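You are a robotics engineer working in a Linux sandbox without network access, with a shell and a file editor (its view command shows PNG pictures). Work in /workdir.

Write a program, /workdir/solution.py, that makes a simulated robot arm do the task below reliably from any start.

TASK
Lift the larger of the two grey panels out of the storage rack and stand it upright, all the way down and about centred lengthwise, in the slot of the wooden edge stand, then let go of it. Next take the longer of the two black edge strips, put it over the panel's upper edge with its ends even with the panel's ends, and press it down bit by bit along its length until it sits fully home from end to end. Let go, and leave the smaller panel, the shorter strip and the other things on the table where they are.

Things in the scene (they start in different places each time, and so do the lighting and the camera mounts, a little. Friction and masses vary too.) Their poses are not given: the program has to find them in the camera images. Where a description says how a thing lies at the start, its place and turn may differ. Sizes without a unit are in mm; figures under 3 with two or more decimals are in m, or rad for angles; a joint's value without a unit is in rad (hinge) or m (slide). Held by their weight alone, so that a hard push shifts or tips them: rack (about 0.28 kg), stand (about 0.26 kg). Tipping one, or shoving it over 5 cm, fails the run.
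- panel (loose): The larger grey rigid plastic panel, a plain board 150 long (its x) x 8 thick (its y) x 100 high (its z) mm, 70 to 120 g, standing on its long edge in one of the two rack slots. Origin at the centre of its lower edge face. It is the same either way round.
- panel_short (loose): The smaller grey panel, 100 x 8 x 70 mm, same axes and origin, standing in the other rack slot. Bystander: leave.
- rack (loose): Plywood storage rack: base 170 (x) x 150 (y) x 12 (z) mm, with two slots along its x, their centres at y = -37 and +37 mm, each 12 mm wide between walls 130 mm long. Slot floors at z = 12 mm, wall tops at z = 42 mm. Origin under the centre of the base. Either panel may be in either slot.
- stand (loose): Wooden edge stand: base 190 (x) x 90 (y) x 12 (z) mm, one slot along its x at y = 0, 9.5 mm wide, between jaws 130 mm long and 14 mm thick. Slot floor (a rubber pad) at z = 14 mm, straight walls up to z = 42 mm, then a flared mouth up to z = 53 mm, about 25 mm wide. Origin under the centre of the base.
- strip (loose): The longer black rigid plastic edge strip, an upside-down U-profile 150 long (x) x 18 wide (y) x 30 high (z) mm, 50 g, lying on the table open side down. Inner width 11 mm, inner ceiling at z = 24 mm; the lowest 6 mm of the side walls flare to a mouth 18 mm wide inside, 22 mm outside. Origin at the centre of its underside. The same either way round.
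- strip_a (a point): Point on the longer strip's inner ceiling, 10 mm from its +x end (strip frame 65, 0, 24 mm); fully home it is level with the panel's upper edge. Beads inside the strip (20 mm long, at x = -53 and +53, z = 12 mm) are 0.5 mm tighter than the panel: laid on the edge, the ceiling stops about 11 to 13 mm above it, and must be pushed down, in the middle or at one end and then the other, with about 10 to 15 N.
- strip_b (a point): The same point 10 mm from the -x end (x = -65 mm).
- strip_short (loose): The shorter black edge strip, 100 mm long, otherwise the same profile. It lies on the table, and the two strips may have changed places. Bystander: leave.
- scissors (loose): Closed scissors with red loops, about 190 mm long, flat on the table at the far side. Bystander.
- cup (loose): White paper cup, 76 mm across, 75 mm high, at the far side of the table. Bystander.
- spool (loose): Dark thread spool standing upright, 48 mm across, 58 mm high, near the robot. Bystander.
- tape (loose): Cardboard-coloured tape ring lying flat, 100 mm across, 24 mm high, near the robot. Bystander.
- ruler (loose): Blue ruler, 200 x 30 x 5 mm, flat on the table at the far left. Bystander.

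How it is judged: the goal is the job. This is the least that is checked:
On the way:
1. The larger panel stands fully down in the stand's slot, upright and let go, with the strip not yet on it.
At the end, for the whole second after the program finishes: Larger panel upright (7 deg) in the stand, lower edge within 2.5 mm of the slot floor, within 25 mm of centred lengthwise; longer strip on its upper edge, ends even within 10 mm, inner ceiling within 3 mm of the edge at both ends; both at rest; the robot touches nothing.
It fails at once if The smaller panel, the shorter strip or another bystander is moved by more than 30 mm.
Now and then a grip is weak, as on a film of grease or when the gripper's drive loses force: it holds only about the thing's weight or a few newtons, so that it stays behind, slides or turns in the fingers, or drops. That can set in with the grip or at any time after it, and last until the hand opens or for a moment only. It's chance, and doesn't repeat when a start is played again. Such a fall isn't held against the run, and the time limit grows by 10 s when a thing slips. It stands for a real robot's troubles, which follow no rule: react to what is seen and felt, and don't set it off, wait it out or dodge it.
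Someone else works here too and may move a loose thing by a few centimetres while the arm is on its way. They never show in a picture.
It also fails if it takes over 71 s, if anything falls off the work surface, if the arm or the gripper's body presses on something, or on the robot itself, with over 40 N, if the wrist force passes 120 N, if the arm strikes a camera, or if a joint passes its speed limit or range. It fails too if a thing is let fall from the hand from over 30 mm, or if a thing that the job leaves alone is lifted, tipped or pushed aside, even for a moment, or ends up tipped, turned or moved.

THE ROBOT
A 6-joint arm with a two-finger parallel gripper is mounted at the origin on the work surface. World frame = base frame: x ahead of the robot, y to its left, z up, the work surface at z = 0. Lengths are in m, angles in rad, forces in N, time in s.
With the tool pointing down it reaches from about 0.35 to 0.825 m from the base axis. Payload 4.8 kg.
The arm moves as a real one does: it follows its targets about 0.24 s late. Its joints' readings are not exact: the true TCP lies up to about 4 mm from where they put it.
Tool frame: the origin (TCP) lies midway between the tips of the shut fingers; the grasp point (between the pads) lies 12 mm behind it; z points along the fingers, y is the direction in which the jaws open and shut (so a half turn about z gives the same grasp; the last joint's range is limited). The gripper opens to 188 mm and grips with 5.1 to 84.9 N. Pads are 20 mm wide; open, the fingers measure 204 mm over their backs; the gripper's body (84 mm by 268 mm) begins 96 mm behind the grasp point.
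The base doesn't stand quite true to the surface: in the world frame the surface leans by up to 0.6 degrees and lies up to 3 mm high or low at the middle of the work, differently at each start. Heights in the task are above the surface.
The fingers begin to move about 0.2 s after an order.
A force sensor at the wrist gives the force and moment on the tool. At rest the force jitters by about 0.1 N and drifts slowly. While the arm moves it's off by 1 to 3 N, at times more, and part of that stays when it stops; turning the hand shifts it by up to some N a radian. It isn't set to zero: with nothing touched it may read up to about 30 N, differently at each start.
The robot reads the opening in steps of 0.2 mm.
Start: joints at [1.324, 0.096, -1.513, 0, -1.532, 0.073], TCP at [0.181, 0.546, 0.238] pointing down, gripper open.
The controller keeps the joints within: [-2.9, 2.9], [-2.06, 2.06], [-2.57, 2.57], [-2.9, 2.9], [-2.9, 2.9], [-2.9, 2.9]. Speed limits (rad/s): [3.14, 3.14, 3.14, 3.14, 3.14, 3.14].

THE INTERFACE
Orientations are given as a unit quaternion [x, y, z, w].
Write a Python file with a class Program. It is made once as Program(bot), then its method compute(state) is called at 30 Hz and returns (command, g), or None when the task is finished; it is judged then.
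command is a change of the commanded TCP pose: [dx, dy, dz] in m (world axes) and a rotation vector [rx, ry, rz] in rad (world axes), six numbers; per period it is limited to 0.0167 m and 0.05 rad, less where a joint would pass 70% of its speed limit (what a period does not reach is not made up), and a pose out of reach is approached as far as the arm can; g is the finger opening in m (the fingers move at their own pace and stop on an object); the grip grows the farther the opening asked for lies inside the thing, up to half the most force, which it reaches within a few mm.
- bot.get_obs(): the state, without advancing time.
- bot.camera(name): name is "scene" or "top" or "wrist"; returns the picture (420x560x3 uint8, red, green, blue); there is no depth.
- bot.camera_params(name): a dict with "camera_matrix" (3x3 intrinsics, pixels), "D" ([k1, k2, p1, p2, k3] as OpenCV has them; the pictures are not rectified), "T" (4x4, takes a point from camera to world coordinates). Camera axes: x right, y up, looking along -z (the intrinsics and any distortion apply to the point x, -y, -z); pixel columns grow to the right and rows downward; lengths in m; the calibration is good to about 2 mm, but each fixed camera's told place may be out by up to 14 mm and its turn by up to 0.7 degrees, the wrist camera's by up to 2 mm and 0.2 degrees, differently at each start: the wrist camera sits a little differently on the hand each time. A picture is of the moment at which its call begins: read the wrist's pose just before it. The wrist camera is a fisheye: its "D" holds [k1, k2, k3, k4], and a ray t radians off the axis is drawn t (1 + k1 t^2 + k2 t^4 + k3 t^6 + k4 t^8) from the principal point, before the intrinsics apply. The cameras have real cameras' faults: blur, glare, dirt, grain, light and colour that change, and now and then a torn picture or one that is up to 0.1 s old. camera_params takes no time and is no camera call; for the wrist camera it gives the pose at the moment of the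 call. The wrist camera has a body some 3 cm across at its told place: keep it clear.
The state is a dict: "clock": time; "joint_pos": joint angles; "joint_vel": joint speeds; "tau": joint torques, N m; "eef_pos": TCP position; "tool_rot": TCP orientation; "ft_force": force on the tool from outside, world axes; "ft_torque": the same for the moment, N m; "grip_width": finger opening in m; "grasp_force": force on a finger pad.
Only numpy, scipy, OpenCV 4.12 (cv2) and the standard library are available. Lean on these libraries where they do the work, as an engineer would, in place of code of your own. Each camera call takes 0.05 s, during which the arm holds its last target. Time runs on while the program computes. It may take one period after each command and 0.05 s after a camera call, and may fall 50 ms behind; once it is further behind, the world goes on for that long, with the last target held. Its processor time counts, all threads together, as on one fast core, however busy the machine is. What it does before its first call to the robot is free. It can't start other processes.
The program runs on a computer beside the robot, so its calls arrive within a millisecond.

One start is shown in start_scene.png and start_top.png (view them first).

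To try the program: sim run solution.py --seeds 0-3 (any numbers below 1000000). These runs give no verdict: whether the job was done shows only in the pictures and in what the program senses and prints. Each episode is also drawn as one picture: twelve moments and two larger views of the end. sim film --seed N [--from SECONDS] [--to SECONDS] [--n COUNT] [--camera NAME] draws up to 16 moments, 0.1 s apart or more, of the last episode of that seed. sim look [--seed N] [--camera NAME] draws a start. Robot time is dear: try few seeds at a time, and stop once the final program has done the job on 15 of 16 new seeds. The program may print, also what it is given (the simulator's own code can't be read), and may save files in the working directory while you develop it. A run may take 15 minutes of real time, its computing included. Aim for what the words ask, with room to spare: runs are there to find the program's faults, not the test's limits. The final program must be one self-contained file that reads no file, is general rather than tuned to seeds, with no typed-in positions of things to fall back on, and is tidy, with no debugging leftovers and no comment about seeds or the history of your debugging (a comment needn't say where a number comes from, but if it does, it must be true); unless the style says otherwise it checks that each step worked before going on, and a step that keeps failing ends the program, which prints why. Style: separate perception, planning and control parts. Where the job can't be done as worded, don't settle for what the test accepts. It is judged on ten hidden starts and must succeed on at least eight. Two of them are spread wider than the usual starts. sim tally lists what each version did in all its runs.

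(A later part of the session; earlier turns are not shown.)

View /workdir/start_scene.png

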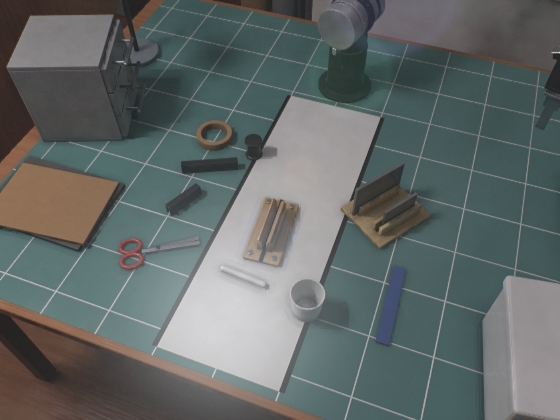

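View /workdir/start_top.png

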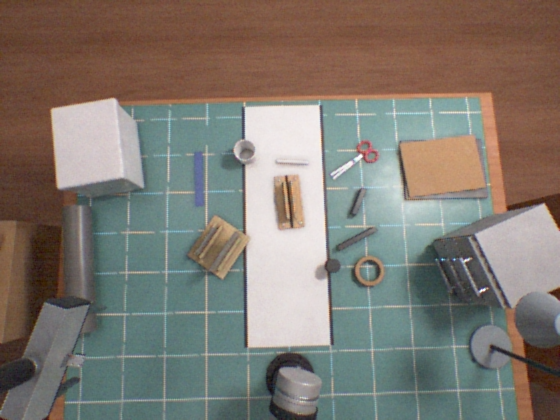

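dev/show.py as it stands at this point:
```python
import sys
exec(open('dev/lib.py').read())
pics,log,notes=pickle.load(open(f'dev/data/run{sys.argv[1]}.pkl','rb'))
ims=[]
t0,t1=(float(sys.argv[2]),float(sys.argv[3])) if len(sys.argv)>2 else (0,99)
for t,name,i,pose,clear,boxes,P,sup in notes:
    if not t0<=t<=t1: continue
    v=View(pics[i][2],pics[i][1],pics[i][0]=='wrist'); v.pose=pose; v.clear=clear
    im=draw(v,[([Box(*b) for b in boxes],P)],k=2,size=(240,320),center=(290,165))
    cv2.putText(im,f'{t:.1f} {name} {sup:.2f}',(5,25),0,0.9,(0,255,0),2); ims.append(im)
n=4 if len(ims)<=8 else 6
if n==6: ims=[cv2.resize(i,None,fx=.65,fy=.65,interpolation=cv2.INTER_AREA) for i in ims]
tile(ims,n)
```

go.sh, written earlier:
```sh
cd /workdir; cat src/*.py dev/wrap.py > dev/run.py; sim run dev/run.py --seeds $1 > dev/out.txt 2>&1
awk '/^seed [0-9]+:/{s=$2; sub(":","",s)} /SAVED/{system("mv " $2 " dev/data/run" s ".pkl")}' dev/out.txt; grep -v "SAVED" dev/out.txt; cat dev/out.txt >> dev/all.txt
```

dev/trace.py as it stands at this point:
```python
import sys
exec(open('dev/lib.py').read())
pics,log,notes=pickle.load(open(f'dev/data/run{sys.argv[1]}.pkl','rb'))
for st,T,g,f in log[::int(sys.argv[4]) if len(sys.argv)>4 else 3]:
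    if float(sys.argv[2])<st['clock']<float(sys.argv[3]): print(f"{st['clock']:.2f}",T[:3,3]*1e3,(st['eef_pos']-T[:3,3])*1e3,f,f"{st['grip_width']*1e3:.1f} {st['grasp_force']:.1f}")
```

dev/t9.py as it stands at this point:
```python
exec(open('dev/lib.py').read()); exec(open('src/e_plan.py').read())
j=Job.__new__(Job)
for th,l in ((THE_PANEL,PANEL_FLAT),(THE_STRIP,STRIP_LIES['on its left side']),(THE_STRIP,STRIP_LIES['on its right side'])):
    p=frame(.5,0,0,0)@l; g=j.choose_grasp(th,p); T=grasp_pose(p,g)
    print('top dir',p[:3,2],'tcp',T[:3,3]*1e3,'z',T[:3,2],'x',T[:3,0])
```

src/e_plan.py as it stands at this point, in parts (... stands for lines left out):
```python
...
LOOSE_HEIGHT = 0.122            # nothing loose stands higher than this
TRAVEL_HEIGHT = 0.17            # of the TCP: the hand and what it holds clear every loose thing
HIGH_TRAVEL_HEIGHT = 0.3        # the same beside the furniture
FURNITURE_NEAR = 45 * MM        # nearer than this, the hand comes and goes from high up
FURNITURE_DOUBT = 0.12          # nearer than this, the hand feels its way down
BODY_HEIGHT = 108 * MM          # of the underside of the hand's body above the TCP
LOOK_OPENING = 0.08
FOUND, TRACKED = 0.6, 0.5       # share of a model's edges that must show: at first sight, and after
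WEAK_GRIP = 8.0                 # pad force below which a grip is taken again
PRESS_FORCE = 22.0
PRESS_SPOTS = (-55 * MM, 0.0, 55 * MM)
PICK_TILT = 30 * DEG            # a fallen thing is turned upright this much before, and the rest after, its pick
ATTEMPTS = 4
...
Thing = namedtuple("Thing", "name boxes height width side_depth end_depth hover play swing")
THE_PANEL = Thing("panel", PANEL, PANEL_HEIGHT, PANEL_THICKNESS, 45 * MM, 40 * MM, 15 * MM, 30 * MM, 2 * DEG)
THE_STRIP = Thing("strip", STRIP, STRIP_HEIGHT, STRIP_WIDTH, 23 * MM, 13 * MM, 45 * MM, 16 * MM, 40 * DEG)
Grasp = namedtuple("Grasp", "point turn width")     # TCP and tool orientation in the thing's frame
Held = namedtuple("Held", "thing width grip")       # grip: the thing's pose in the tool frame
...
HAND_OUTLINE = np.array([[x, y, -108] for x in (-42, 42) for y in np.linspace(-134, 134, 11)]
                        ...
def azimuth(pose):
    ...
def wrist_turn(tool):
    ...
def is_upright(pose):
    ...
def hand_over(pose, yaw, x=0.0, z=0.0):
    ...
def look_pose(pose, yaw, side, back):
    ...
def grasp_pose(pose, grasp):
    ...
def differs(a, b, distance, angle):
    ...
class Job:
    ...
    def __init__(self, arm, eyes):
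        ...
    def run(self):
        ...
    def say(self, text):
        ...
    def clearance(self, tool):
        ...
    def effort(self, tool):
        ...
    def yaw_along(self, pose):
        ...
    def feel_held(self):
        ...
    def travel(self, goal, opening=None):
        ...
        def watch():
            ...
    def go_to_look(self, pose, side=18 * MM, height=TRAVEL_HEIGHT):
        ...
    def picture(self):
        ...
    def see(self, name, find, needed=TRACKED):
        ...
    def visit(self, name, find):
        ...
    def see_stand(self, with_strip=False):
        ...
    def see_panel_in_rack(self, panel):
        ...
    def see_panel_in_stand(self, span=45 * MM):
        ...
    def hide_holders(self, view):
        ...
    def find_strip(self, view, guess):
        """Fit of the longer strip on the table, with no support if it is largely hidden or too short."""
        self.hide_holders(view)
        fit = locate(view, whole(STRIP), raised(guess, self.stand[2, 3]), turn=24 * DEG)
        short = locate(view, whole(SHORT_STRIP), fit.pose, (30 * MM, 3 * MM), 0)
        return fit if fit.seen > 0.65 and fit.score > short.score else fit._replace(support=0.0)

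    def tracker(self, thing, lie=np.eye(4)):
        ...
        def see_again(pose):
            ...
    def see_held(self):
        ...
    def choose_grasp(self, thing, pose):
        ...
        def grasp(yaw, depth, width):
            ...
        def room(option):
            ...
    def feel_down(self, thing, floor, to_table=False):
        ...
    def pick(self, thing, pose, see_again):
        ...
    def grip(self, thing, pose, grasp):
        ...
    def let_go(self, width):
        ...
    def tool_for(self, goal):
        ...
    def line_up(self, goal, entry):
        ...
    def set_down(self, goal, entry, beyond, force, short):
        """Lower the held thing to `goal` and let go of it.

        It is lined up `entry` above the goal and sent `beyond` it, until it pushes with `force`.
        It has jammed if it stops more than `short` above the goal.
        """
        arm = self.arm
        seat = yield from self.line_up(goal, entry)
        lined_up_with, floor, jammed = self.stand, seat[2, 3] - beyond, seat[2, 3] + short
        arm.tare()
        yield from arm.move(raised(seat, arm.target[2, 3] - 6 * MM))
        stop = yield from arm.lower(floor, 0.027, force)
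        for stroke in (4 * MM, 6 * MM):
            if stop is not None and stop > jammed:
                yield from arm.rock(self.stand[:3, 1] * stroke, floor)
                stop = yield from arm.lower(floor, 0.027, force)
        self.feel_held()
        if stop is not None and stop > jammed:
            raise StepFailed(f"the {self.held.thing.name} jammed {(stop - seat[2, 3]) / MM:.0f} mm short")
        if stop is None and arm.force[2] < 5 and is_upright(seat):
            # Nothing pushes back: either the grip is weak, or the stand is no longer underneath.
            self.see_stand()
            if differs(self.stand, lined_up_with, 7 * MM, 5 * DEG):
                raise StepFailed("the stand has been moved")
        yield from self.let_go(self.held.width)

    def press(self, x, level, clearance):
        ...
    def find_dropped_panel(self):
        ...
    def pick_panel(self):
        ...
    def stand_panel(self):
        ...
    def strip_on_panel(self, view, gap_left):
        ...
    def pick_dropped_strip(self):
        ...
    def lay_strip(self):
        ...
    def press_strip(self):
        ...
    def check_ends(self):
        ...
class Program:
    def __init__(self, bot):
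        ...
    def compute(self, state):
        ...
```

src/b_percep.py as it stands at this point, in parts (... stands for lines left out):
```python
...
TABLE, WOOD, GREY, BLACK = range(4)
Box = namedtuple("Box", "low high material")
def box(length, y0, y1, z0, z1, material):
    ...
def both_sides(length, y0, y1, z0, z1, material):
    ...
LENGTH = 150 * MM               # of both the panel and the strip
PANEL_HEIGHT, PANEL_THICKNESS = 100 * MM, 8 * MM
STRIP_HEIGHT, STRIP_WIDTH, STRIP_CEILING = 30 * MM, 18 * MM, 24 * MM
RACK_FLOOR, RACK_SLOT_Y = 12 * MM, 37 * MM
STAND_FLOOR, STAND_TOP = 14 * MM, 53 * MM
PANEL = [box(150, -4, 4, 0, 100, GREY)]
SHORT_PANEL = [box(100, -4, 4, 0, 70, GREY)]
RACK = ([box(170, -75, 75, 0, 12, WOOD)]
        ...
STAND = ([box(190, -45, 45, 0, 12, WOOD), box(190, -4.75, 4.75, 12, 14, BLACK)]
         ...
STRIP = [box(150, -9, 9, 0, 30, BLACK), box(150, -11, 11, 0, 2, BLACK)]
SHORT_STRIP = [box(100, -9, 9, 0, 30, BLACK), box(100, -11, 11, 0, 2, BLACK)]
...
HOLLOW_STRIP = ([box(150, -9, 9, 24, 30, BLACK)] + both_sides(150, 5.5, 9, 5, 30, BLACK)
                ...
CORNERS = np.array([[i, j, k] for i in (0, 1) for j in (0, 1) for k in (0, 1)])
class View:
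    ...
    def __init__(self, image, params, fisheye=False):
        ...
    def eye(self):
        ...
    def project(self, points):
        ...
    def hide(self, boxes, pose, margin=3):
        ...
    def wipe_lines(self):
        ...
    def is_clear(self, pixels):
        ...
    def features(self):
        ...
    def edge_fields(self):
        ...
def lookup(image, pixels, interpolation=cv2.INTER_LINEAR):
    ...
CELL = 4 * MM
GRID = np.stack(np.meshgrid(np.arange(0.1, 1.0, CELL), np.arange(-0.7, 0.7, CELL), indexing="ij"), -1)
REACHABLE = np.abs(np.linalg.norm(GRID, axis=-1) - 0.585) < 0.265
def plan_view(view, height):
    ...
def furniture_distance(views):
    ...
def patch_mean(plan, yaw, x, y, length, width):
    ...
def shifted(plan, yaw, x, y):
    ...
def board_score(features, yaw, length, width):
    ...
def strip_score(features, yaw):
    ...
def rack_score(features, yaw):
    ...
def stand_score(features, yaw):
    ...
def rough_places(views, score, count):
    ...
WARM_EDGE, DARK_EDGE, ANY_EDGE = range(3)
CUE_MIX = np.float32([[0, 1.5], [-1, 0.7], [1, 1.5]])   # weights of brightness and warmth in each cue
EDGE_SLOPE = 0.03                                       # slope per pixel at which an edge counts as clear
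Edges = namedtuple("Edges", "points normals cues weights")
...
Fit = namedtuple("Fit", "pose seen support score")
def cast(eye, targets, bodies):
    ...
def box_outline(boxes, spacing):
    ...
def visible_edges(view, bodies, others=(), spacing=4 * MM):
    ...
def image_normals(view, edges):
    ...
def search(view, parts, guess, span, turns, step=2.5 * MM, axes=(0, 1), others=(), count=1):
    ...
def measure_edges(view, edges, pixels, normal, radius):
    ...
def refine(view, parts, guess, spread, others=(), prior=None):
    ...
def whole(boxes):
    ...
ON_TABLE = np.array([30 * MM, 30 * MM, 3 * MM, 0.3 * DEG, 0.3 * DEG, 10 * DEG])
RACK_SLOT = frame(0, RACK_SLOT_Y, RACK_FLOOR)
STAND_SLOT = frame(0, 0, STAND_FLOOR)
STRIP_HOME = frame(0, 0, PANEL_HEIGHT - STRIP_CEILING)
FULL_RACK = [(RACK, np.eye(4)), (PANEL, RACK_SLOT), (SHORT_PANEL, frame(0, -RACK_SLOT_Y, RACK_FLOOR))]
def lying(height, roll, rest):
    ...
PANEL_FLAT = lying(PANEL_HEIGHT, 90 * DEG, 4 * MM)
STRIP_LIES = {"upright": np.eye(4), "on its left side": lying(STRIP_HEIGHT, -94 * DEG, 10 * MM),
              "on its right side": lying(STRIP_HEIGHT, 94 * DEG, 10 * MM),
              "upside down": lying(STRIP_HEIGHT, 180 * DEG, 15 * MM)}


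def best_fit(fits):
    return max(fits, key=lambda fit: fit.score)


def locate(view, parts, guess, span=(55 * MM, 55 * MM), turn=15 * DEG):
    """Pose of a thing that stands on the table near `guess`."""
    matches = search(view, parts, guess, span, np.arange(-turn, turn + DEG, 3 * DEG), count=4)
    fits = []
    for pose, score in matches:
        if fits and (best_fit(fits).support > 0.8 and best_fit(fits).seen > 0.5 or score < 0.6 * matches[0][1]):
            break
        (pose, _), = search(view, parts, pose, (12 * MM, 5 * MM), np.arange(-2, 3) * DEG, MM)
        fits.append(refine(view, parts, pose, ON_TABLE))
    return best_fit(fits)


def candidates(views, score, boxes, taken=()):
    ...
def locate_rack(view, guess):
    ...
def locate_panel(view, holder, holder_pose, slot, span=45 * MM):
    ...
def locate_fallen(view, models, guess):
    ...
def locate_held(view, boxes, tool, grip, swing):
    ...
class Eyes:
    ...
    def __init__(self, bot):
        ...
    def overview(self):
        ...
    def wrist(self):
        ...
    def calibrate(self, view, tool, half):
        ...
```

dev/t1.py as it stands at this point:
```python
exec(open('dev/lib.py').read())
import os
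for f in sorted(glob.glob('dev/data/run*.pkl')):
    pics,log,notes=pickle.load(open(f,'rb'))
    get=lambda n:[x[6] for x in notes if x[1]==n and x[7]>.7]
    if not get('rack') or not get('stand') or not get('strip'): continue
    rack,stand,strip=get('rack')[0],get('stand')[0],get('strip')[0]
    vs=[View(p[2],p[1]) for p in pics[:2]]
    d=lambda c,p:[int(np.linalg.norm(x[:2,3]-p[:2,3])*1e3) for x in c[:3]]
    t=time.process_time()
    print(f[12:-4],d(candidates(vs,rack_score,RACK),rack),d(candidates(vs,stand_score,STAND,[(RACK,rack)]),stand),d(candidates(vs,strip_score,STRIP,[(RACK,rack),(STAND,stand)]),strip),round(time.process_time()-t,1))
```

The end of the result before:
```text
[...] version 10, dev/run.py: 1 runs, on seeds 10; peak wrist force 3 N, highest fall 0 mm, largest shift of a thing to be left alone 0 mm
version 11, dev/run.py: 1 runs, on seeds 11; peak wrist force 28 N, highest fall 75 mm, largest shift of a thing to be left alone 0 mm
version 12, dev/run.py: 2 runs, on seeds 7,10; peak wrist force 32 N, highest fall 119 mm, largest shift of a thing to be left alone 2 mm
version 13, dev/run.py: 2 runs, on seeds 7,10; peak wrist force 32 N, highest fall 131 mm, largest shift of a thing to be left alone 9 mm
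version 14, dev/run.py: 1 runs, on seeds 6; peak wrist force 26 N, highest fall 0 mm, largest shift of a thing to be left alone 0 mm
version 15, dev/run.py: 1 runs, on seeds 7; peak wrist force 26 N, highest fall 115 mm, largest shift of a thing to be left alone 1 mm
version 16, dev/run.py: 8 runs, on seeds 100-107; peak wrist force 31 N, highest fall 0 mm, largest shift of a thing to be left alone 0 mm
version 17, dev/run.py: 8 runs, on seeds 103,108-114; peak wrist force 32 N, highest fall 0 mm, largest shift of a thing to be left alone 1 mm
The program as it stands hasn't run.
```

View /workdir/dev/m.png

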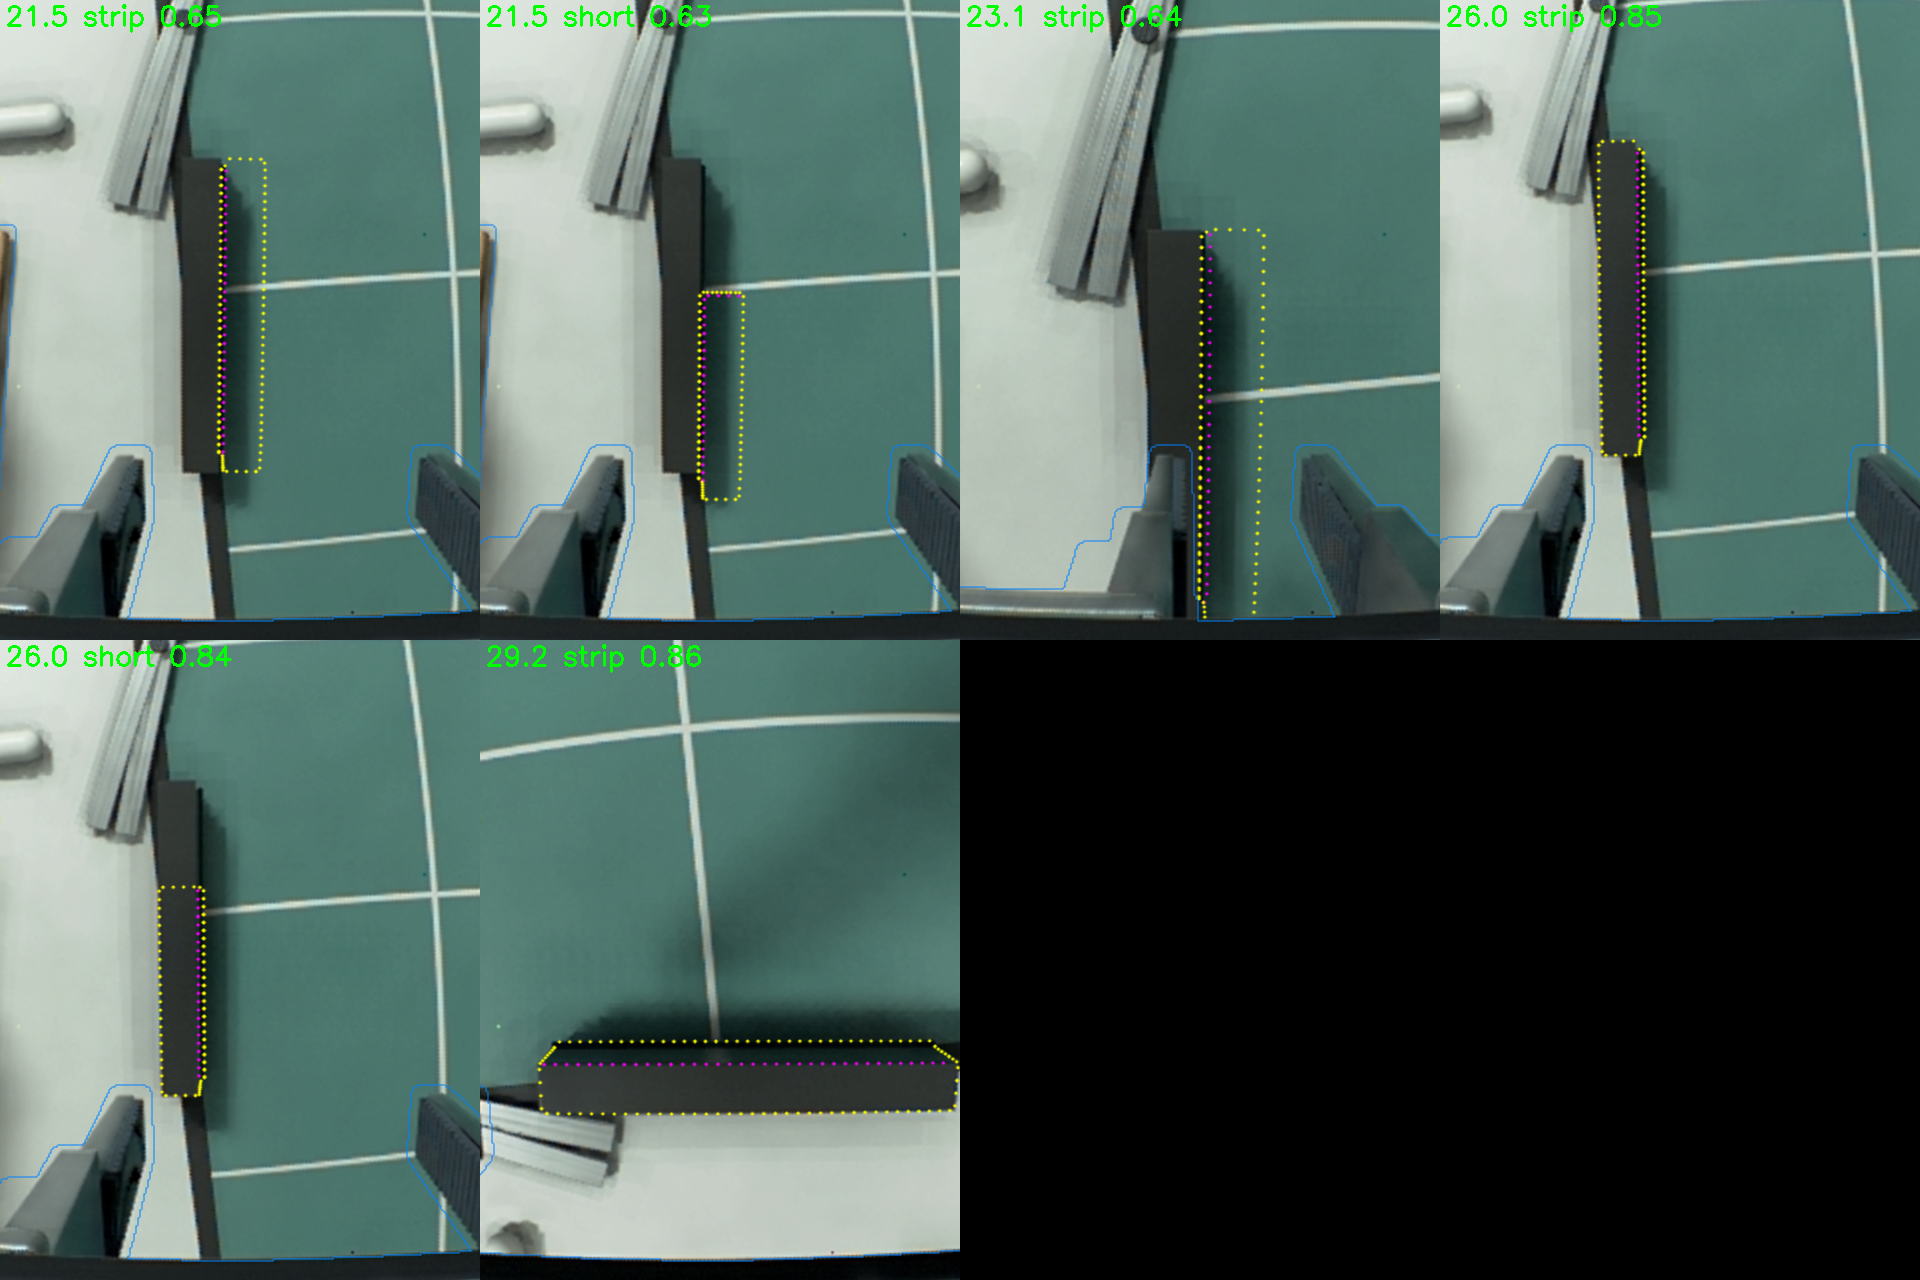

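```bash
cd /workdir; cat dev/lib.py; cat > dev/u1.py <<'E'
import sys
exec(open('dev/lib.py').read())
pics,log,notes=pickle.load(open('dev/data/run112.pkl','rb'))
def d(T): return np.r_[T[:3,3]*1e3,heading(T)/DEG].round(1)
for t,name,i,pose,clear,boxes,P,sup in notes:
    if name=='strip' and t<24:
        v=View(pics[i][2],pics[i][1],True); v.pose=pose; v.clear=clear
        g=frame(*pics[i][3]['eef_pos'][:2],0,heading(P))@frame(0.045 if t<22 else 0,0.018 if t<22 else 0)
        print(t,d(g),d(P))
        for g in (g,P):
          for p,s in search(v,whole(STRIP),g,(55*MM,55*MM),np.arange(-24,25,3)*DEG,count=8):
            (q,_),=search(v,whole(STRIP),p,(12*MM,5*MM),np.arange(-2,3)*DEG,MM)
            f=refine(v,whole(STRIP),q,ON_TABLE); print('  ',d(p),round(s),d(f.pose),round(f.support,2),round(f.score))
          print()
E
python3 dev/u1.py; python3 dev/trace.py 110 14.5 26 3
```

```bash
cd /workdir; python3 dev/show.py 110 13 29
```

View /workdir/dev/m.png

```text
import pickle,numpy as np,cv2,time,glob
src=''.join(open(f).read() for f in sorted(glob.glob('/workdir/src/[a-d]_*.py')))
exec(src)
np.set_printoptions(precision=2,suppress=True,linewidth=200)
def toolpose(o):
    T=np.eye(4);T[:3,:3]=Rotation.from_quat(o['tool_rot']).as_matrix();T[:3,3]=o['eef_pos'];return T
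def desc(T): return np.r_[T[:3,3]*1e3,Rotation.from_matrix(T[:3,:3]).as_euler('ZYX',degrees=True)]
def draw(view,bodies,others=(),k=3,size=(130,150),center=None):
    im=np.clip(view.image[...,::-1]*(230/np.percentile(view.image,99)),0,255).astype('u1')
    im=cv2.resize(im,None,fx=k,fy=k,interpolation=cv2.INTER_CUBIC)
    e=visible_edges(view,bodies,others); px=view.project(e.points); ok=view.is_clear(px)
    for p,c,o in zip(px,e.cues,ok):
        if o: cv2.circle(im,tuple(np.round(((p+.5)*k-.5)*8).astype(int)),9,[(0,0,255),(0,255,255),(255,0,255)][c],-1,cv2.LINE_AA,3)
    cs,_=cv2.findContours(cv2.resize(view.clear,None,fx=k,fy=k,interpolation=0),cv2.RETR_LIST,cv2.CHAIN_APPROX_SIMPLE); cv2.drawContours(im,cs,-1,(255,128,0),1)
    c=((px.min(0)+px.max(0))/2 if center is None else np.array(center))*k
    return cv2.getRectSubPix(im,(size[0]*k,size[1]*k),(float(int(c[0])),float(int(c[1]))))
def tile(ims,n,f='dev/m.png'):
    ims=list(ims)
    while len(ims)%n: ims.append(ims[0]*0)
    cv2.imwrite(f,np.vstack([np.hstack(ims[i:i+n]) for i in range(0,len(ims),n)]))
21.5333 [ 639.3 -157.9    0.    -5.4] [ 629.5 -167.8   -1.2   -5.4]
   [ 590.2 -145.7    0.    -5.4] 29 [ 602.2 -145.5   -0.6   -5.2] 0.69 38
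   [ 613.4 -165.5    0.    -5.4] 28 [ 613.5 -166.3    0.6   -5.5] 0.62 40
   [ 605.1 -147.1    0.    -5.4] 28 [ 605.1 -145.7   -0.4   -5.2] 0.71 40
   [ 627.5 -149.2    0.    -5.4] 28 [ 631.2 -148.2   -0.1   -5.3] 0.8 50
   [ 613.9 -160.5    0.    -8.4] 26 [ 613.3 -166.3    0.5   -5.5] 0.62 40
   [ 628.4 -166.9    0.    -5.4] 26 [ 629.7 -167.8    0.3   -5.4] 0.65 45
   [ 593.5 -163.6    0.    -5.4] 24 [ 604.2 -165.4    0.3   -5.5] 0.58 34
   [ 643.3 -168.3    0.    -5.4] 24 [ 629.6 -167.8    0.3   -5.4] 0.66 46

   [ 599.1 -144.8   -1.2   -5.4] 40 [ 604.8 -145.7   -1.6   -5.3] 0.72 40
   [ 621.5 -147.    -1.2   -5.4] 39 [ 631.2 -148.2   -0.8   -5.3] 0.79 50
   [ 615.3 -158.9   -1.2  -11.4] 37 [ 613.4 -161.7   -0.8   -9.5] 0.32 -3
   [ 581.7 -143.2   -1.2   -5.4] 36 [ 593.8 -144.7   -1.7   -5.1] 0.69 37
   [ 615.8 -154.    -1.2  -11.4] 34 [ 613.9 -160.7   -0.7   -8.8] 0.31 -5
   [ 636.4 -148.4   -1.2   -5.4] 33 [ 631.2 -148.2   -0.8   -5.3] 0.79 50
   [ 575.5 -155.1   -1.2  -11.4] 33 [ 565.7 -155.5   -0.9  -10.9] 0.29 -12
   [ 629.5 -167.8   -1.2   -5.4] 33 [ 629.5 -167.8   -0.7   -5.4] 0.65 45

23.0917 [ 629.7 -167.8    0.    -5.5] [ 629.4 -168.5   -0.6   -5.5]
   [ 629.7 -167.8    0.    -5.5] 32 [ 629.4 -168.5    0.2   -5.5] 0.64 38
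   [ 614.8 -166.3    0.    -5.5] 29 [ 616.1 -167.2   -0.    -5.6] 0.6 35
   [ 644.7 -169.2    0.    -5.5] 26 [ 629.4 -168.5    0.2   -5.5] 0.64 38
   [ 646.6 -149.3    0.     0.5] 26 [ 634.3 -151.6    0.1    2.4] 0.44 7
   [ 630.5 -160.3    0.     3.5] 25 [ 630.4 -160.4   -0.1    0.8] 0.35 0
   [ 597.4 -164.6    0.    -5.5] 25 [ 606.1 -166.3   -0.    -5.6] 0.64 36
   [ 655.8 -157.7    0.     3.5] 23 [ 644.5 -153.6   -0.4    5.1] 0.35 0
   [ 669.2 -148.9    0.     0.5] 23 [ 678.7 -149.5    0.1    0.3] 0.41 6

   [ 643.7 -149.8   -0.6    0.5] 26 [ 634.4 -151.5   -0.5    2.4] 0.44 7
   [ 629.4 -168.5   -0.6   -5.5] 25 [ 629.4 -168.5   -0.1   -5.5] 0.64 38
   [ 614.4 -167.1   -0.6   -5.5] 25 [ 616.1 -167.3   -0.6   -5.6] 0.6 35
   [ 686.5 -148.9   -0.6    0.5] 23 [ 687.1 -149.6   -0.8   -0.7] 0.4 5
   [ 630.1 -161.1   -0.6    0.5] 22 [ 629.9 -161.9   -0.6   -1.9] 0.43 10
   [ 661.4 -149.    -0.6    0.5] 21 [ 653.7 -149.7   -0.4    0.3] 0.42 6
   [ 623.6 -150.4   -0.6    0.5] 20 [ 634.3 -151.5   -0.5    2.4] 0.45 8
   [ 644.5 -167.5   -0.6   -5.5] 20 [ 629.4 -168.5   -0.1   -5.5] 0.64 38

14.51 [521.73  96.15 124.19] [-0.72 -0.21  0.99] [-0.02 -0.13 -0.9 ] 7.8 42.4
14.61 [521.73  96.15 124.19] [-0.34  0.12  0.49] [ 0.13  0.03 -1.  ] 7.8 42.4
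14.98 [521.57  96.25 121.74] [0.02 0.23 2.45] [-0.09 -0.02  0.01] 7.8 42.4
15.08 [521.33  96.39 118.19] [0.39 0.1  5.89] [-0.41 -0.02  0.07] 7.8 42.4
15.18 [521.33  96.39 115.49] [1.62 0.44 8.06] [-0.46  0.2   0.2 ] 7.8 42.4
15.28 [521.33  96.39 112.79] [2.67 0.71 9.57] [0.29 0.26 0.5 ] 7.8 42.4
15.38 [521.33  96.39 110.09] [1.67 0.66 8.8 ] [-0.45 -0.2  -0.1 ] 7.8 42.4
15.48 [521.33  96.39 107.39] [0.93 0.62 8.11] [-0.45 -0.11  0.34] 7.8 42.4
15.58 [521.33  96.39 104.69] [0.45 0.53 7.65] [-0.2   0.19  0.14] 7.8 42.4
15.68 [521.33  96.39 101.99] [0.17 0.47 7.4 ] [-0.37  0.1   0.08] 7.8 42.4
15.78 [521.33  96.39  99.29] [0.04 0.43 7.26] [-0.69  0.2  -0.22] 7.8 42.4
15.88 [521.33  96.39  96.59] [-0.05  0.4   7.17] [-0.51  0.33 -0.  ] 7.8 42.4
15.98 [521.33  96.39  93.89] [-0.1   0.38  7.13] [-0.64  0.26  0.11] 7.8 42.4
16.08 [521.33  96.39  91.93] [-0.14  0.17  7.68] [-0.36 -0.74  6.46] 7.8 42.4
16.18 [521.35  97.11 100.56] [-0.14 -0.64 -1.09] [-0.38 -0.19 15.51] 7.8 42.4
16.28 [521.4   99.02 102.06] [-0.19 -2.58 -2.62] [-0.47 -0.2  16.3 ] 7.8 42.4
16.38 [521.44 100.2  103.57] [-0.24 -3.64 -4.11] [ 0.   -0.53 15.59] 7.8 42.4
16.48 [521.44 100.29 105.03] [-0.24 -3.53 -5.48] [ 0.19 -1.27 11.56] 7.8 42.5
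16.58 [521.41  99.28 105.56] [-0.22 -2.3  -5.88] [ 0.17 -1.77  6.45] 7.8 42.5
16.68 [521.36  97.46 105.13] [-1.15  1.29 -5.4 ] [ 1.2  -2.21  3.88] 7.8 42.5
16.78 [521.3   95.33 104.07] [-2.09  4.26 -3.92] [0.05 0.15 1.03] 7.8 42.4
16.88 [521.25  93.5  102.6 ] [-2.26  6.06 -1.9 ] [-0.36  0.25 -0.1 ] 7.8 42.4
16.98 [521.22  92.5  101.15] [-1.76  6.51  0.62] [-0.11  0.68  0.24] 7.8 42.4
17.08 [521.22  92.59  99.65] [-1.23  4.49  2.73] [ 0.16  0.33 -0.07] 7.8 42.4
17.18 [521.25  93.76  98.17] [-0.1   1.67  4.39] [-0.26  0.03 -0.07] 7.8 42.4
17.28 [521.31  95.68  96.76] [ 1.18 -0.74  5.82] [-0.51  0.43  0.45] 7.8 42.4
17.38 [521.33  96.39  96.32] [ 1.45 -1.29  5.32] [-0.48  0.22  0.48] 7.8 42.4
17.48 [521.33  96.39  96.32] [ 1.17 -0.62  4.23] [0.05 0.49 0.53] 7.8 42.4
17.58 [521.33  96.39  94.52] [ 0.83 -0.04  5.28] [-0.21  0.47  0.54] 7.8 42.4
17.68 [521.33  96.39  92.8 ] [0.89 0.01 6.83] [-0.19  0.4   6.2 ] 7.8 42.4
17.78 [521.36  97.46 100.51] [ 0.83 -0.95 -1.03] [-0.24  0.7  12.78] 7.8 42.4
17.88 [521.44 100.34 102.01] [ 0.75 -3.82 -2.52] [-0.17  0.45 13.22] 7.8 42.4
17.98 [521.49 102.1  103.52] [ 0.68 -5.4  -4.03] [ 0.14 -0.4  12.26] 7.8 42.5
18.08 [521.49 102.24 104.26] [ 0.67 -5.75 -4.66] [ 0.37 -0.13  6.89] 7.8 42.4
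18.18 [521.45 100.73 103.51] [-0.56 -4.   -3.79] [0.09 0.25 1.57] 7.8 42.4
18.28 [521.37  97.99 102.12] [-1.33  0.07 -1.61] [-0.66 -0.01  0.25] 7.8 42.4
18.38 [521.28  94.8  100.71] [-0.75  3.96  0.57] [-0.43  0.17  0.38] 7.8 42.4
18.48 [521.21  92.06  99.26] [-0.71  6.71  1.99] [-0.58 -0.    0.06] 7.8 42.4
18.58 [521.16  90.55  97.8 ] [-0.61  7.73  3.42] [-0.15  0.17  0.05] 7.8 42.4
18.68 [521.17  90.69  96.32] [0.72 6.   4.9 ] [0.18 0.45 0.08] 7.8 42.4
18.78 [521.22  92.45  94.98] [0.93 2.44 4.94] [0.2  1.15 0.91] 7.8 42.4
18.88 [521.3   95.32  94.84] [ 0.87 -0.6   4.74] [-0.31  1.09  8.19] 7.8 42.4
18.98 [521.33  96.39  95.15] [ 0.83 -1.59  4.38] [-0.3  -0.12 10.95] 7.8 42.5
19.08 [521.33  96.39  95.15] [ 0.84 -1.59  4.4 ] [-0.32 -0.   10.94] 7.8 42.5
19.18 [521.33  96.39 101.17] [ 0.81 -1.48 -1.66] [-0.13 -0.4  10.38] 7.8 42.5
19.28 [521.33  96.39 120.6 ] [  0.81  -1.53 -21.08] [-0.39 -0.34 10.49] 7.8 42.5
19.38 [521.33  96.39 148.63] [ -0.14  -1.42 -48.75] [0.54 0.39 1.52] 7.8 42.4
19.48 [521.33  96.39 168.26] [ -4.7   -2.4  -56.92] [-1.42  0.63 -2.91] 7.8 42.4
19.58 [521.33  96.39 170.  ] [ -3.1   -1.74 -38.27] [-0.78  0.31 -0.76] 7.8 42.4
19.68 [521.33  96.39 170.  ] [  0.25  -0.72 -20.91] [0.44 0.11 0.6 ] 7.8 42.4
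19.78 [521.33  96.39 170.  ] [ -0.26  -0.57 -10.85] [-0.31 -0.25  0.9 ] 7.8 42.4
19.88 [516.88  94.71 170.  ] [ 4.03  1.4  -5.63] [-0.4   0.31  0.38] 7.8 42.4
19.98 [506.2   90.66 170.  ] [14.05  5.43 -3.01] [ 0.26  0.53 -0.13] 7.8 42.4
20.08 [493.28  85.76 170.  ] [25.86  9.98  1.26] [1.53 0.57 1.33] 7.8 42.4
20.18 [482.11  81.52 170.  ] [28.79 12.04  1.66] [0.42 0.1  0.24] 7.8 42.4
20.28 [476.7   79.47 170.  ] [23.33 10.95  1.36] [-0.35  0.53  0.1 ] 7.8 42.4
20.38 [476.62  79.44 170.  ] [13.22  6.97  1.12] [-1.19 -0.05  0.63] 7.8 42.4
20.48 [476.62  79.44 170.  ] [5.13 3.62 0.83] [-0.62 -0.14 -0.13] 7.8 42.4
20.58 [476.62  79.44 170.  ] [0.5  1.55 0.42] [-0.85 -0.5  -0.1 ] 7.8 42.4
20.68 [476.62  79.44 170.  ] [-0.6   0.74  0.22] [-0.42 -0.13 -0.11] 7.8 42.4
20.78 [477.18  79.66 169.43] [-1.03  0.26  0.6 ] [-0.35  0.02 -0.31] 7.8 42.4
20.98 [484.3   82.48 162.11] [-6.18 -2.26  7.85] [-0.12 -0.03 -0.15] 7.8 42.4
21.08 [496.32  87.25 149.76] [-17.95  -6.99  20.04] [-0.49 -0.33  0.86] 7.8 42.4
21.18 [509.04  92.29 136.69] [-29.77 -11.75  26.11] [-0.51  0.2   0.53] 7.8 42.4
21.28 [518.27  95.94 127.22] [-28.98 -12.52  26.69] [-0.5  -0.33  0.07] 7.8 42.4
21.38 [520.39  96.78 125.03] [-18.71  -9.04  18.31] [-0.25  0.13  0.64] 7.8 42.4
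21.48 [520.39  96.78 125.03] [-9.91 -5.62  9.33] [ 0.48 -0.06 -0.68] 7.8 42.4
21.58 [520.39  96.78 125.03] [-5.   -3.16  4.25] [ 0.21  0.13 -0.45] 7.8 42.4
21.68 [520.39  96.78 125.03] [-2.34 -1.52  2.01] [-0.26 -0.12 -0.15] 7.8 42.4
21.78 [520.39  96.78 125.03] [-1.05 -0.65  0.99] [-0.26 -0.1   0.13] 7.8 42.4
21.88 [520.39  96.78 125.03] [-0.46 -0.23  0.52] [-0.49  0.05 -0.13] 7.8 42.4
21.98 [520.34  96.79 124.29] [-0.19 -0.01  1.  ] [-0.11  0.1  -0.01] 7.8 42.4
22.35 [519.95  96.86 119.28] [0.33 0.07 5.73] [-0.01  0.14  0.22] 7.8 42.4
22.45 [519.93  96.86 117.23] [1.28 0.33 7.41] [0.06 0.08 0.21] 7.8 42.4
22.55 [519.93  96.86 114.53] [2.65 0.67 9.38] [0.16 0.35 0.61] 7.8 42.4
22.65 [519.93  96.86 111.83] [2.07 0.53 9.1 ] [-0.26  0.19  0.62] 7.8 42.4
22.75 [519.93  96.86 109.13] [1.22 0.32 8.32] [ 0.43  0.16 -0.14] 7.8 42.4
22.85 [519.93  96.86 106.43] [0.67 0.15 7.79] [0.39 0.24 0.26] 7.8 42.4
22.95 [519.93  96.86 103.73] [0.3  0.25 7.48] [ 0.24 -0.13 -0.2 ] 7.8 42.4
23.05 [519.93  96.86 101.03] [0.1  0.33 7.3 ] [0.13 0.03 0.22] 7.8 42.4
23.15 [519.93  96.86  98.33] [-0.    0.33  7.22] [ 0.4  -0.04  0.24] 7.8 42.4
23.25 [519.93  96.86  95.63] [-0.05  0.32  7.16] [-0.07  0.25  0.15] 7.8 42.4
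23.35 [519.93  96.86  92.93] [-0.09  0.3   7.12] [0.37 0.02 0.2 ] 7.8 42.4
23.45 [519.93  96.86  99.53] [-0.07  0.05  0.  ] [-0.24  0.24 10.29] 7.8 42.4
23.55 [519.97  98.27 100.73] [-0.09 -1.34 -3.01] [0.05 0.23 8.44] 7.8 42.5
23.65 [520.01  99.99  99.29] [-0.08 -3.24 -2.6 ] [0.17 0.1  0.64] 7.8 42.4
23.75 [520.03 100.83  97.89] [-0.83 -3.76 -1.5 ] [-0.21  0.12 -0.23] 7.8 42.4
23.85 [520.02 100.54  96.51] [-1.34 -2.95 -0.31] [ 0.16 -0.11 -0.12] 7.8 42.4
23.95 [519.99  99.22  95.11] [-1.52 -0.8   1.09] [ 0.48 -0.75  0.1 ] 7.8 42.4
24.05 [519.94  97.22  93.65] [-1.49  1.72  2.56] [ 0.24 -0.24  0.48] 7.8 42.4
24.15 [519.89  95.13  92.18] [-1.4   3.84  3.4 ] [ 0.15 -0.28 -0.1 ] 7.8 42.4
24.25 [519.85  93.53  90.71] [-0.9   5.57  4.56] [-0.04 -0.69  0.13] 7.8 42.4
24.35 [519.84  92.87  89.26] [0.75 5.63 5.8 ] [0.21 0.56 0.1 ] 7.8 42.4
24.45 [519.85  93.34  87.88] [2.39 3.88 5.83] [0.93 0.93 0.53] 7.8 42.4
24.55 [519.88  94.81  86.49] [1.31 0.97 4.97] [0.29 1.71 0.27] 7.8 42.4
24.65 [519.93  96.86  85.15] [ 0.65 -1.8   4.35] [0.31 0.25 0.41] 7.8 42.4
24.75 [519.93  96.86  85.15] [ 0.36 -1.78  2.62] [0.06 0.51 0.19] 7.8 42.4
24.85 [519.93  96.86  85.15] [ 0.28 -1.77  1.31] [-0.23  0.56  0.2 ] 7.8 42.4
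24.95 [519.93  96.86  82.45] [ 0.27 -1.77  3.3 ] [0.09 0.45 0.45] 7.8 42.4
25.05 [519.93  96.86  79.75] [ 0.33 -1.67  5.2 ] [-0.03  0.37  0.48] 7.8 42.4
25.15 [519.93  96.86  77.05] [ 0.11 -1.18  6.13] [0.06 0.19 0.37] 7.8 42.4
25.25 [519.93  96.86  74.35] [ 0.02 -0.68  6.63] [0.21 0.35 0.08] 7.8 42.4
25.35 [519.93  96.86  71.65] [-0.06 -0.31  6.85] [0.37 0.3  0.  ] 7.8 42.4
25.45 [519.93  96.86  68.95] [-0.1  -0.19  6.98] [0.03 0.03 0.26] 7.8 42.4
25.55 [519.93  96.86  66.25] [-0.09 -0.19  7.04] [ 0.3  -0.21  0.11] 7.8 42.4
25.65 [519.93  96.86  71.65] [-0.03 -0.21  0.  ] [-1.08  0.2  10.94] 7.8 42.4
25.75 [519.93  96.86  71.65] [-0.02 -0.16 -0.03] [-0.43  0.15 13.3 ] 7.8 42.4
25.85 [519.93  96.86  71.65] [-0.05 -0.17 -0.04] [ 0.02  0.14 13.28] 7.8 42.4
25.95 [519.93  96.86  71.65] [ 0.24  0.27 -2.13] [-0.29  0.7  -0.18] 16.0 0.0
```

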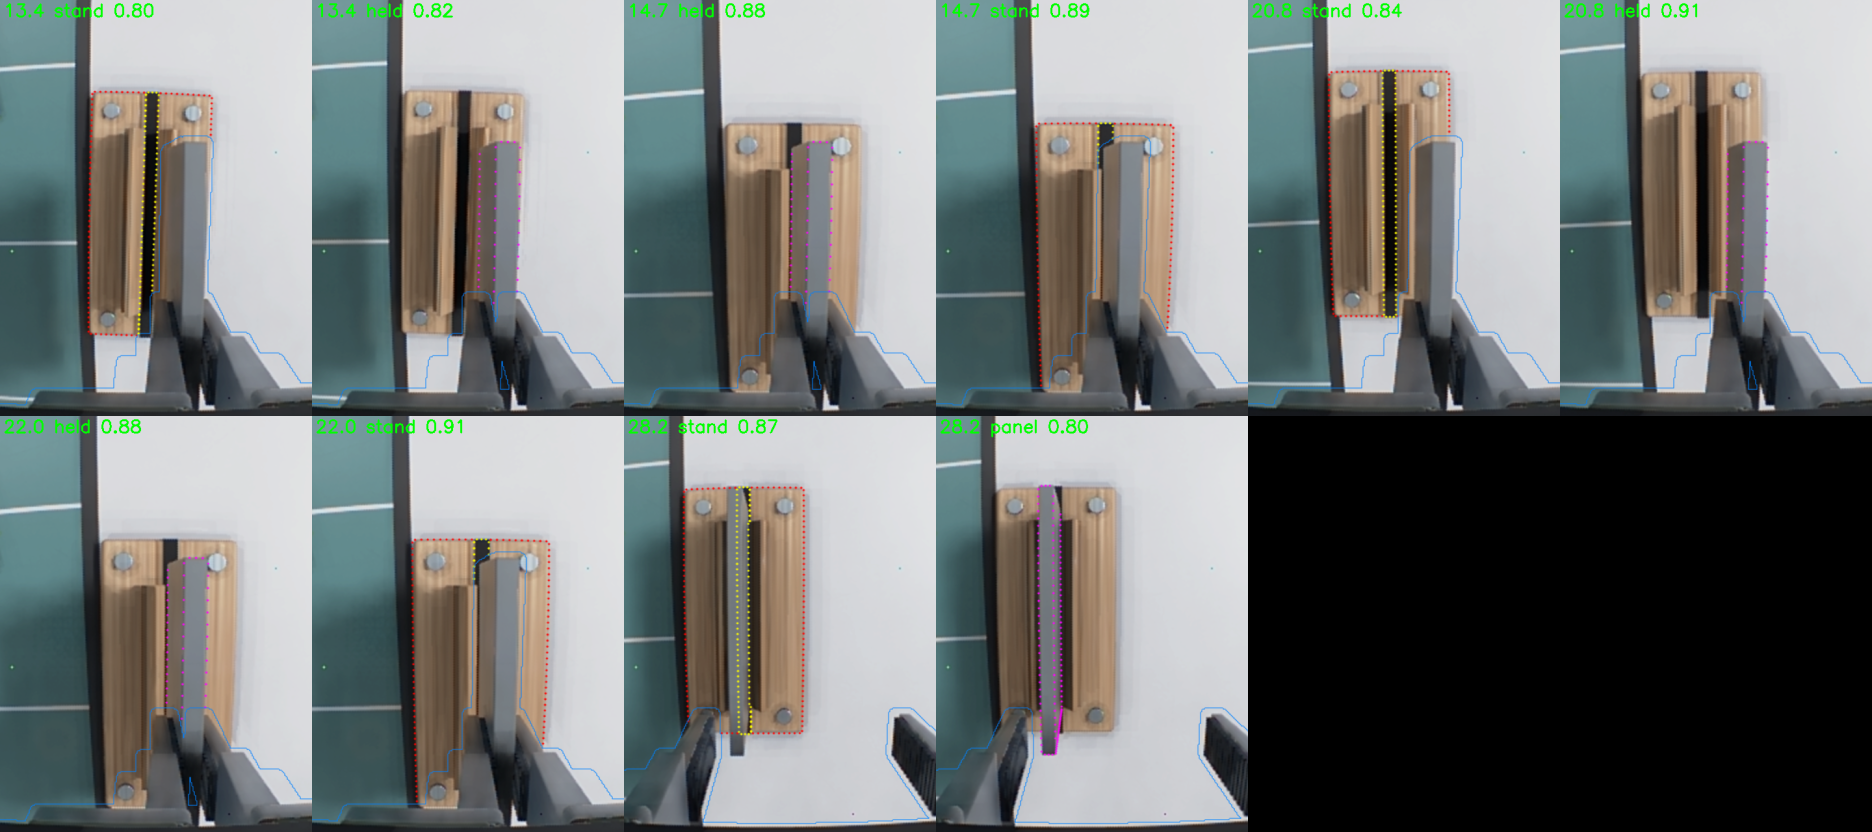

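```bash
cd /workdir; grep -c ROCK dev/all.txt; python3 - <<'E'
import re
p='src/c_control.py'; s=open(p).read()
a=s.index('    def rock('); b=s.index('    def lift(')
s=s[:a]+'''    def rock(self, stroke):
        """Sway and twist while leaning down lightly, until a thing caught on a ledge drops in."""
        caught = self.height
        centre = raised(self.target, caught - 1.5 * MM)
        for phase in np.linspace(0, 4 * np.pi, 60):
            if self.height < caught - MM:
                break
            size = 0.5 + phase / (8 * np.pi)
            twist = frame(yaw=size * DEG * np.sin(1.5 * phase))
            yield from self.step(frame(*size * stroke * np.sin(phase)) @ centre @ twist)
        yield from self.step(centre)

'''+s[b:]
open(p,'w').write(s)
p='src/e_plan.py'; s=open(p).read()
s=s.replace('''        for stroke in (4 * MM, 6 * MM):
            if stop is not None and stop > jammed:
                yield from arm.rock(self.stand[:3, 1] * stroke, floor)
''','''        for stroke in (4 * MM, -7 * MM):
            if stop is not None and stop > jammed:
                yield from arm.rock(self.stand[:3, 1] * stroke)
''')
s=s.replace("raised(guess, self.stand[2, 3]), turn=24 * DEG)","raised(guess, self.stand[2, 3]), turn=24 * DEG, tries=10)")
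open(p,'w').write(s)
p='src/b_percep.py'; s=open(p).read()
s=s.replace("turn=15 * DEG):","turn=15 * DEG, tries=4):").replace("3 * DEG), count=4)","3 * DEG), count=tries)")
open(p,'w').write(s)
E
cat > dev/inj_jam.py <<'E'

def _sd(self, goal, entry, beyond, force, short):
    arm=self.arm
    seat=yield from self.line_up(goal, entry)
    top=arm.target
    for dy,dyaw in ((0,0),(1.2,0),(-1.2,0),(-2,0),(2,0),(0,1),(0,-1),(-3.5,0),(-1.2,.5),(1.2,-.7)):
        seat=yield from self.line_up(goal, entry)
        seat=frame(*self.stand[:3,1]*dy*MM)@seat@frame(yaw=dyaw*DEG)
        floor,jammed=seat[2,3]+14*MM,seat[2,3]+short
        yield from arm.move(raised(seat, arm.target[2,3])); yield from arm.settle()
        arm.tare()
        stop=yield from arm.lower(floor,0.027,force); t=arm.clock; n=0
        for stroke in (4*MM,-7*MM):
            if stop is not None and stop>jammed:
                n+=1
                yield from arm.rock(self.stand[:3,1]*stroke); print('   rock took',round(arm.clock-t,2))
                stop=yield from arm.lower(floor,0.027,force)
        print('TRY',dy,dyaw,'rocks',n,'result',stop)
        yield from arm.lift(top[2,3])
    _me.save(); raise SystemExit
Job.set_down=_sd
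E
bash dev/go.sh 110 dev/inj_jam.py | grep -v "held "| cut -c1-150
```

```text
4
seed 110: stopped at 59.57 s: the program stopped with an error, or used up its computing time (59.57 s, 3.17 s of it while the program computed)
  peaks (forces smoothed over 0.04 s; joint_speed as a share of its limit): {'wrist_N': 14.34, 'joint_speed': 0.2}
  printed:
         3.8 rack   [571.23 375.62   6.01 172.21  -0.03  -0.16] sup 0.78 sc 170 seen 1.00
         3.8 panel  [566.94 338.85  17.38 172.1   -0.01  -0.27] sup 0.88 sc 53 seen 1.00
         6.8 rack   [571.28 375.59   5.19 172.04  -0.09  -0.2 ] sup 0.85 sc 169 seen 0.89
         6.8 panel  [566.41 338.77  16.37 171.85  -0.06  -0.15] sup 0.85 sc 40 seen 0.81
         9.1 lower lim 8.0 floor 71.4 at 72.0 free [ 0.04 -0.16 -0.29]
        13.1 stand  [522.13  96.12   0.15  -1.74  -0.01   0.05] sup 0.80 sc 85 seen 0.75
        14.5 stand  [521.79  96.28   1.24  -1.59  -0.02   0.06] sup 0.88 sc 67 seen 0.50
        15.4 stand  [521.71  96.23   1.31  -1.78  -0.04   0.06] sup 0.91 sc 67 seen 0.47
        17.3 lower lim 7.0 floor 84.5 at 98.9 contact [-0.05 -0.55  8.27]
        17.3 ROCK
       rock took 0.07
        18.2 lower lim 7.0 floor 84.5 at 85.1 free [-0.07 -0.27 -0.13]
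    TRY 0 0 rocks 1 result None
        19.2 stand  [521.66  96.55   1.46  -1.67  -0.05   0.07] sup 0.88 sc 66 seen 0.48
        21.2 lower lim 7.0 floor 84.8 at 99.7 contact [-0.02 -0.82 12.75]
        21.2 ROCK
       rock took 2.03
        24.0 lower lim 7.0 floor 84.8 at 85.4 free [ 0.08 -0.54  0.21]
    TRY 1.2 0 rocks 1 result None
        25.1 stand  [521.64  98.04   1.61  -1.76  -0.06   0.08] sup 0.94 sc 75 seen 0.50
        27.5 lower lim 7.0 floor 85.1 at 85.6 free [ 0.13  0.1  -0.02]
    TRY -1.2 0 rocks 0 result None
        28.6 stand  [521.56  97.3    1.45  -1.61  -0.07   0.08] sup 0.90 sc 68 seen 0.48
        31.4 lower lim 7.0 floor 85.0 at 85.6 free [ 0.29  0.46 -0.41]
    TRY -2 0 rocks 0 result None
        32.6 stand  [521.36  96.04   1.79  -1.66  -0.09   0.09] sup 0.91 sc 68 seen 0.48
        34.6 lower lim 7.0 floor 85.6 at 99.6 contact [-0.17  0.08 11.17]
        34.6 ROCK
       rock took 2.0
        37.4 lower lim 7.0 floor 85.6 at 86.2 free [ 0.31 -0.15 -0.08]
    TRY 2 0 rocks 1 result None
        38.5 stand  [521.29  98.23   1.94  -1.64  -0.11   0.1 ] sup 0.90 sc 71 seen 0.50
        41.3 lower lim 7.0 floor 85.8 at 86.4 free [-0.02 -0.31  0.14]
    TRY 0 1 rocks 0 result None
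        42.4 stand  [521.29  98.27   1.64  -2.25  -0.12   0.1 ] sup 0.91 sc 69 seen 0.48
        44.9 lower lim 7.0 floor 85.5 at 86.0 free [ 0.4  -0.24 -0.01]
    TRY 0 -1 rocks 0 result None
        45.9 stand  [521.34  99.02   1.22  -1.5   -0.13   0.12] sup 0.91 sc 73 seen 0.50
        48.0 lower lim 7.0 floor 85.2 at 99.6 contact [-0.3   0.47 12.4 ]
        48.0 ROCK
       rock took 1.4
        50.3 lower lim 7.0 floor 85.2 at 85.7 free [ 0.26  0.55 -0.07]
    TRY -3.5 0 rocks 1 result None
        51.5 stand  [521.03  96.12   1.65  -1.55  -0.15   0.12] sup 0.91 sc 65 seen 0.48
        54.5 lower lim 7.0 floor 85.8 at 86.4 free [-0.14 -0.06  0.05]
    TRY -1.2 0.5 rocks 0 result None
        55.6 stand  [521.07  95.67   1.5   -1.84  -0.15   0.13] sup 0.91 sc 71 seen 0.50
        57.5 lower lim 7.0 floor 85.8 at 99.6 contact [-0.55  0.21 11.79]
        57.5 ROCK
       rock took 0.73
        59.1 lower lim 7.0 floor 85.8 at 86.3 free [-0.09 -0.59 -0.08]
    TRY 1.2 -0.7 rocks 1 result None
    JOINTS [ 0.25 -0.08 -1.85 -0.01 -1.69  0.07] [ 1.32  0.39 -1.14  0.   -1.24  0.83]
seed 110 drawn, picture: /workdir/pics/film_53_110.png
1 run
```

```bash
cd /workdir; sed -i 's/caught - 1.5 \* MM)/caught - 1.8 * MM)/; s/if self.height < caught - MM:/if self.height < caught - 0.7 * MM:/' src/c_control.py
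cat > dev/u2.py <<'E'
import sys,re
exec(open('dev/lib.py').read())
def d(T): return np.r_[T[:3,3]*1e3,heading(T)/DEG].round(1)
rng=np.random.default_rng(0)
for f in sorted(glob.glob('dev/data/run*.pkl')):
    try: pics,log,notes=pickle.load(open(f,'rb'))
    except Exception as e: continue
    for k,n in enumerate(notes[:-1]):
        if len(n)==8 and n[1]=='strip' and notes[k+1][1]=='short':
            t,name,i,pose,clear,boxes,P,sup=n
            v=View(pics[i][2],pics[i][1],True); v.pose=pose; v.clear=clear; v.edge_fields
            out=[]
            for tries in (4,10):
                r=np.random.default_rng(1); fs=[]; t0=time.process_time()
                for _ in range(8):
                    g=P@frame(*r.uniform(-.025,.025,2),0,r.uniform(-.15,.15))
                    fs.append(locate(v,whole(STRIP),g,turn=24*DEG,tries=tries))
                out.append((fs,(time.process_time()-t0)/8))
            b=best_fit(out[0][0]+out[1][0])
            print(f[9:],round(t),round(b.support,2),[(sum(np.linalg.norm(x.pose[:2,3]-b.pose[:2,3])>.004 for x in fs),round(dt,2)) for fs,dt in out])
E
python3 dev/u2.py
```

```bash
cd /workdir; cat src/*.py > /tmp/s.py; python3 -m pyflakes /tmp/s.py 2>&1 | head; awk 'length>120{print FILENAME":"FNR": "length}' src/*.py; python3 - <<'E'
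import re,ast
s=open('/tmp/s.py').read(); t=ast.parse(s)
names=set()
for n in ast.walk(t):
    if isinstance(n,(ast.FunctionDef,ast.ClassDef)): names.add(n.name)
    if isinstance(n,ast.Name) and isinstance(n.ctx,ast.Store): names.add(n.id)
    if isinstance(n,ast.Attribute) and isinstance(n.ctx,ast.Store): names.add(n.attr)
    if isinstance(n,ast.arg): names.add(n.arg)
print([n for n in names if len(re.findall(r'\b'+n+r'\b',s))<2])
E
```

```text
run10.pkl 21 0.93 [(np.int64(0), 0.06), (np.int64(0), 0.06)]
run100.pkl 32 0.91 [(np.int64(0), 0.06), (np.int64(0), 0.06)]
run101.pkl 22 0.92 [(np.int64(0), 0.05), (np.int64(0), 0.05)]
run102.pkl 23 0.88 [(np.int64(4), 0.05), (np.int64(4), 0.05)]
run103.pkl 25 0.85 [(np.int64(0), 0.06), (np.int64(0), 0.07)]
run104.pkl 22 0.9 [(np.int64(0), 0.07), (np.int64(0), 0.08)]
run105.pkl 23 0.95 [(np.int64(0), 0.08), (np.int64(0), 0.07)]
run106.pkl 23 0.96 [(np.int64(0), 0.05), (np.int64(0), 0.05)]
run107.pkl 41 0.97 [(np.int64(0), 0.07), (np.int64(0), 0.07)]
run108.pkl 21 0.95 [(np.int64(0), 0.07), (np.int64(0), 0.05)]
run109.pkl 25 0.93 [(np.int64(0), 0.05), (np.int64(0), 0.05)]
run11.pkl 37 0.93 [(np.int64(0), 0.05), (np.int64(0), 0.05)]
run111.pkl 22 0.92 [(np.int64(0), 0.06), (np.int64(0), 0.06)]
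run112.pkl 22 0.79 [(np.int64(2), 0.12), (np.int64(2), 0.2)]
run112.pkl 26 0.85 [(np.int64(4), 0.08), (np.int64(3), 0.11)]
run113.pkl 23 0.95 [(np.int64(0), 0.06), (np.int64(0), 0.06)]
run114.pkl 22 0.92 [(np.int64(0), 0.06), (np.int64(0), 0.05)]
run2.pkl 28 0.87 [(np.int64(0), 0.06), (np.int64(0), 0.06)]
run20.pkl 18 0.93 [(np.int64(0), 0.05), (np.int64(0), 0.06)]
run6.pkl 28 0.84 [(np.int64(3), 0.06), (np.int64(3), 0.07)]
run7.pkl 23 0.9 [(np.int64(0), 0.05), (np.int64(0), 0.05)]
```

```text
src/b_percep.py:168: 123
src/b_percep.py:169: 126
src/e_plan.py:260: 123
src/e_plan.py:536: 121
['Program', 'compute']
```

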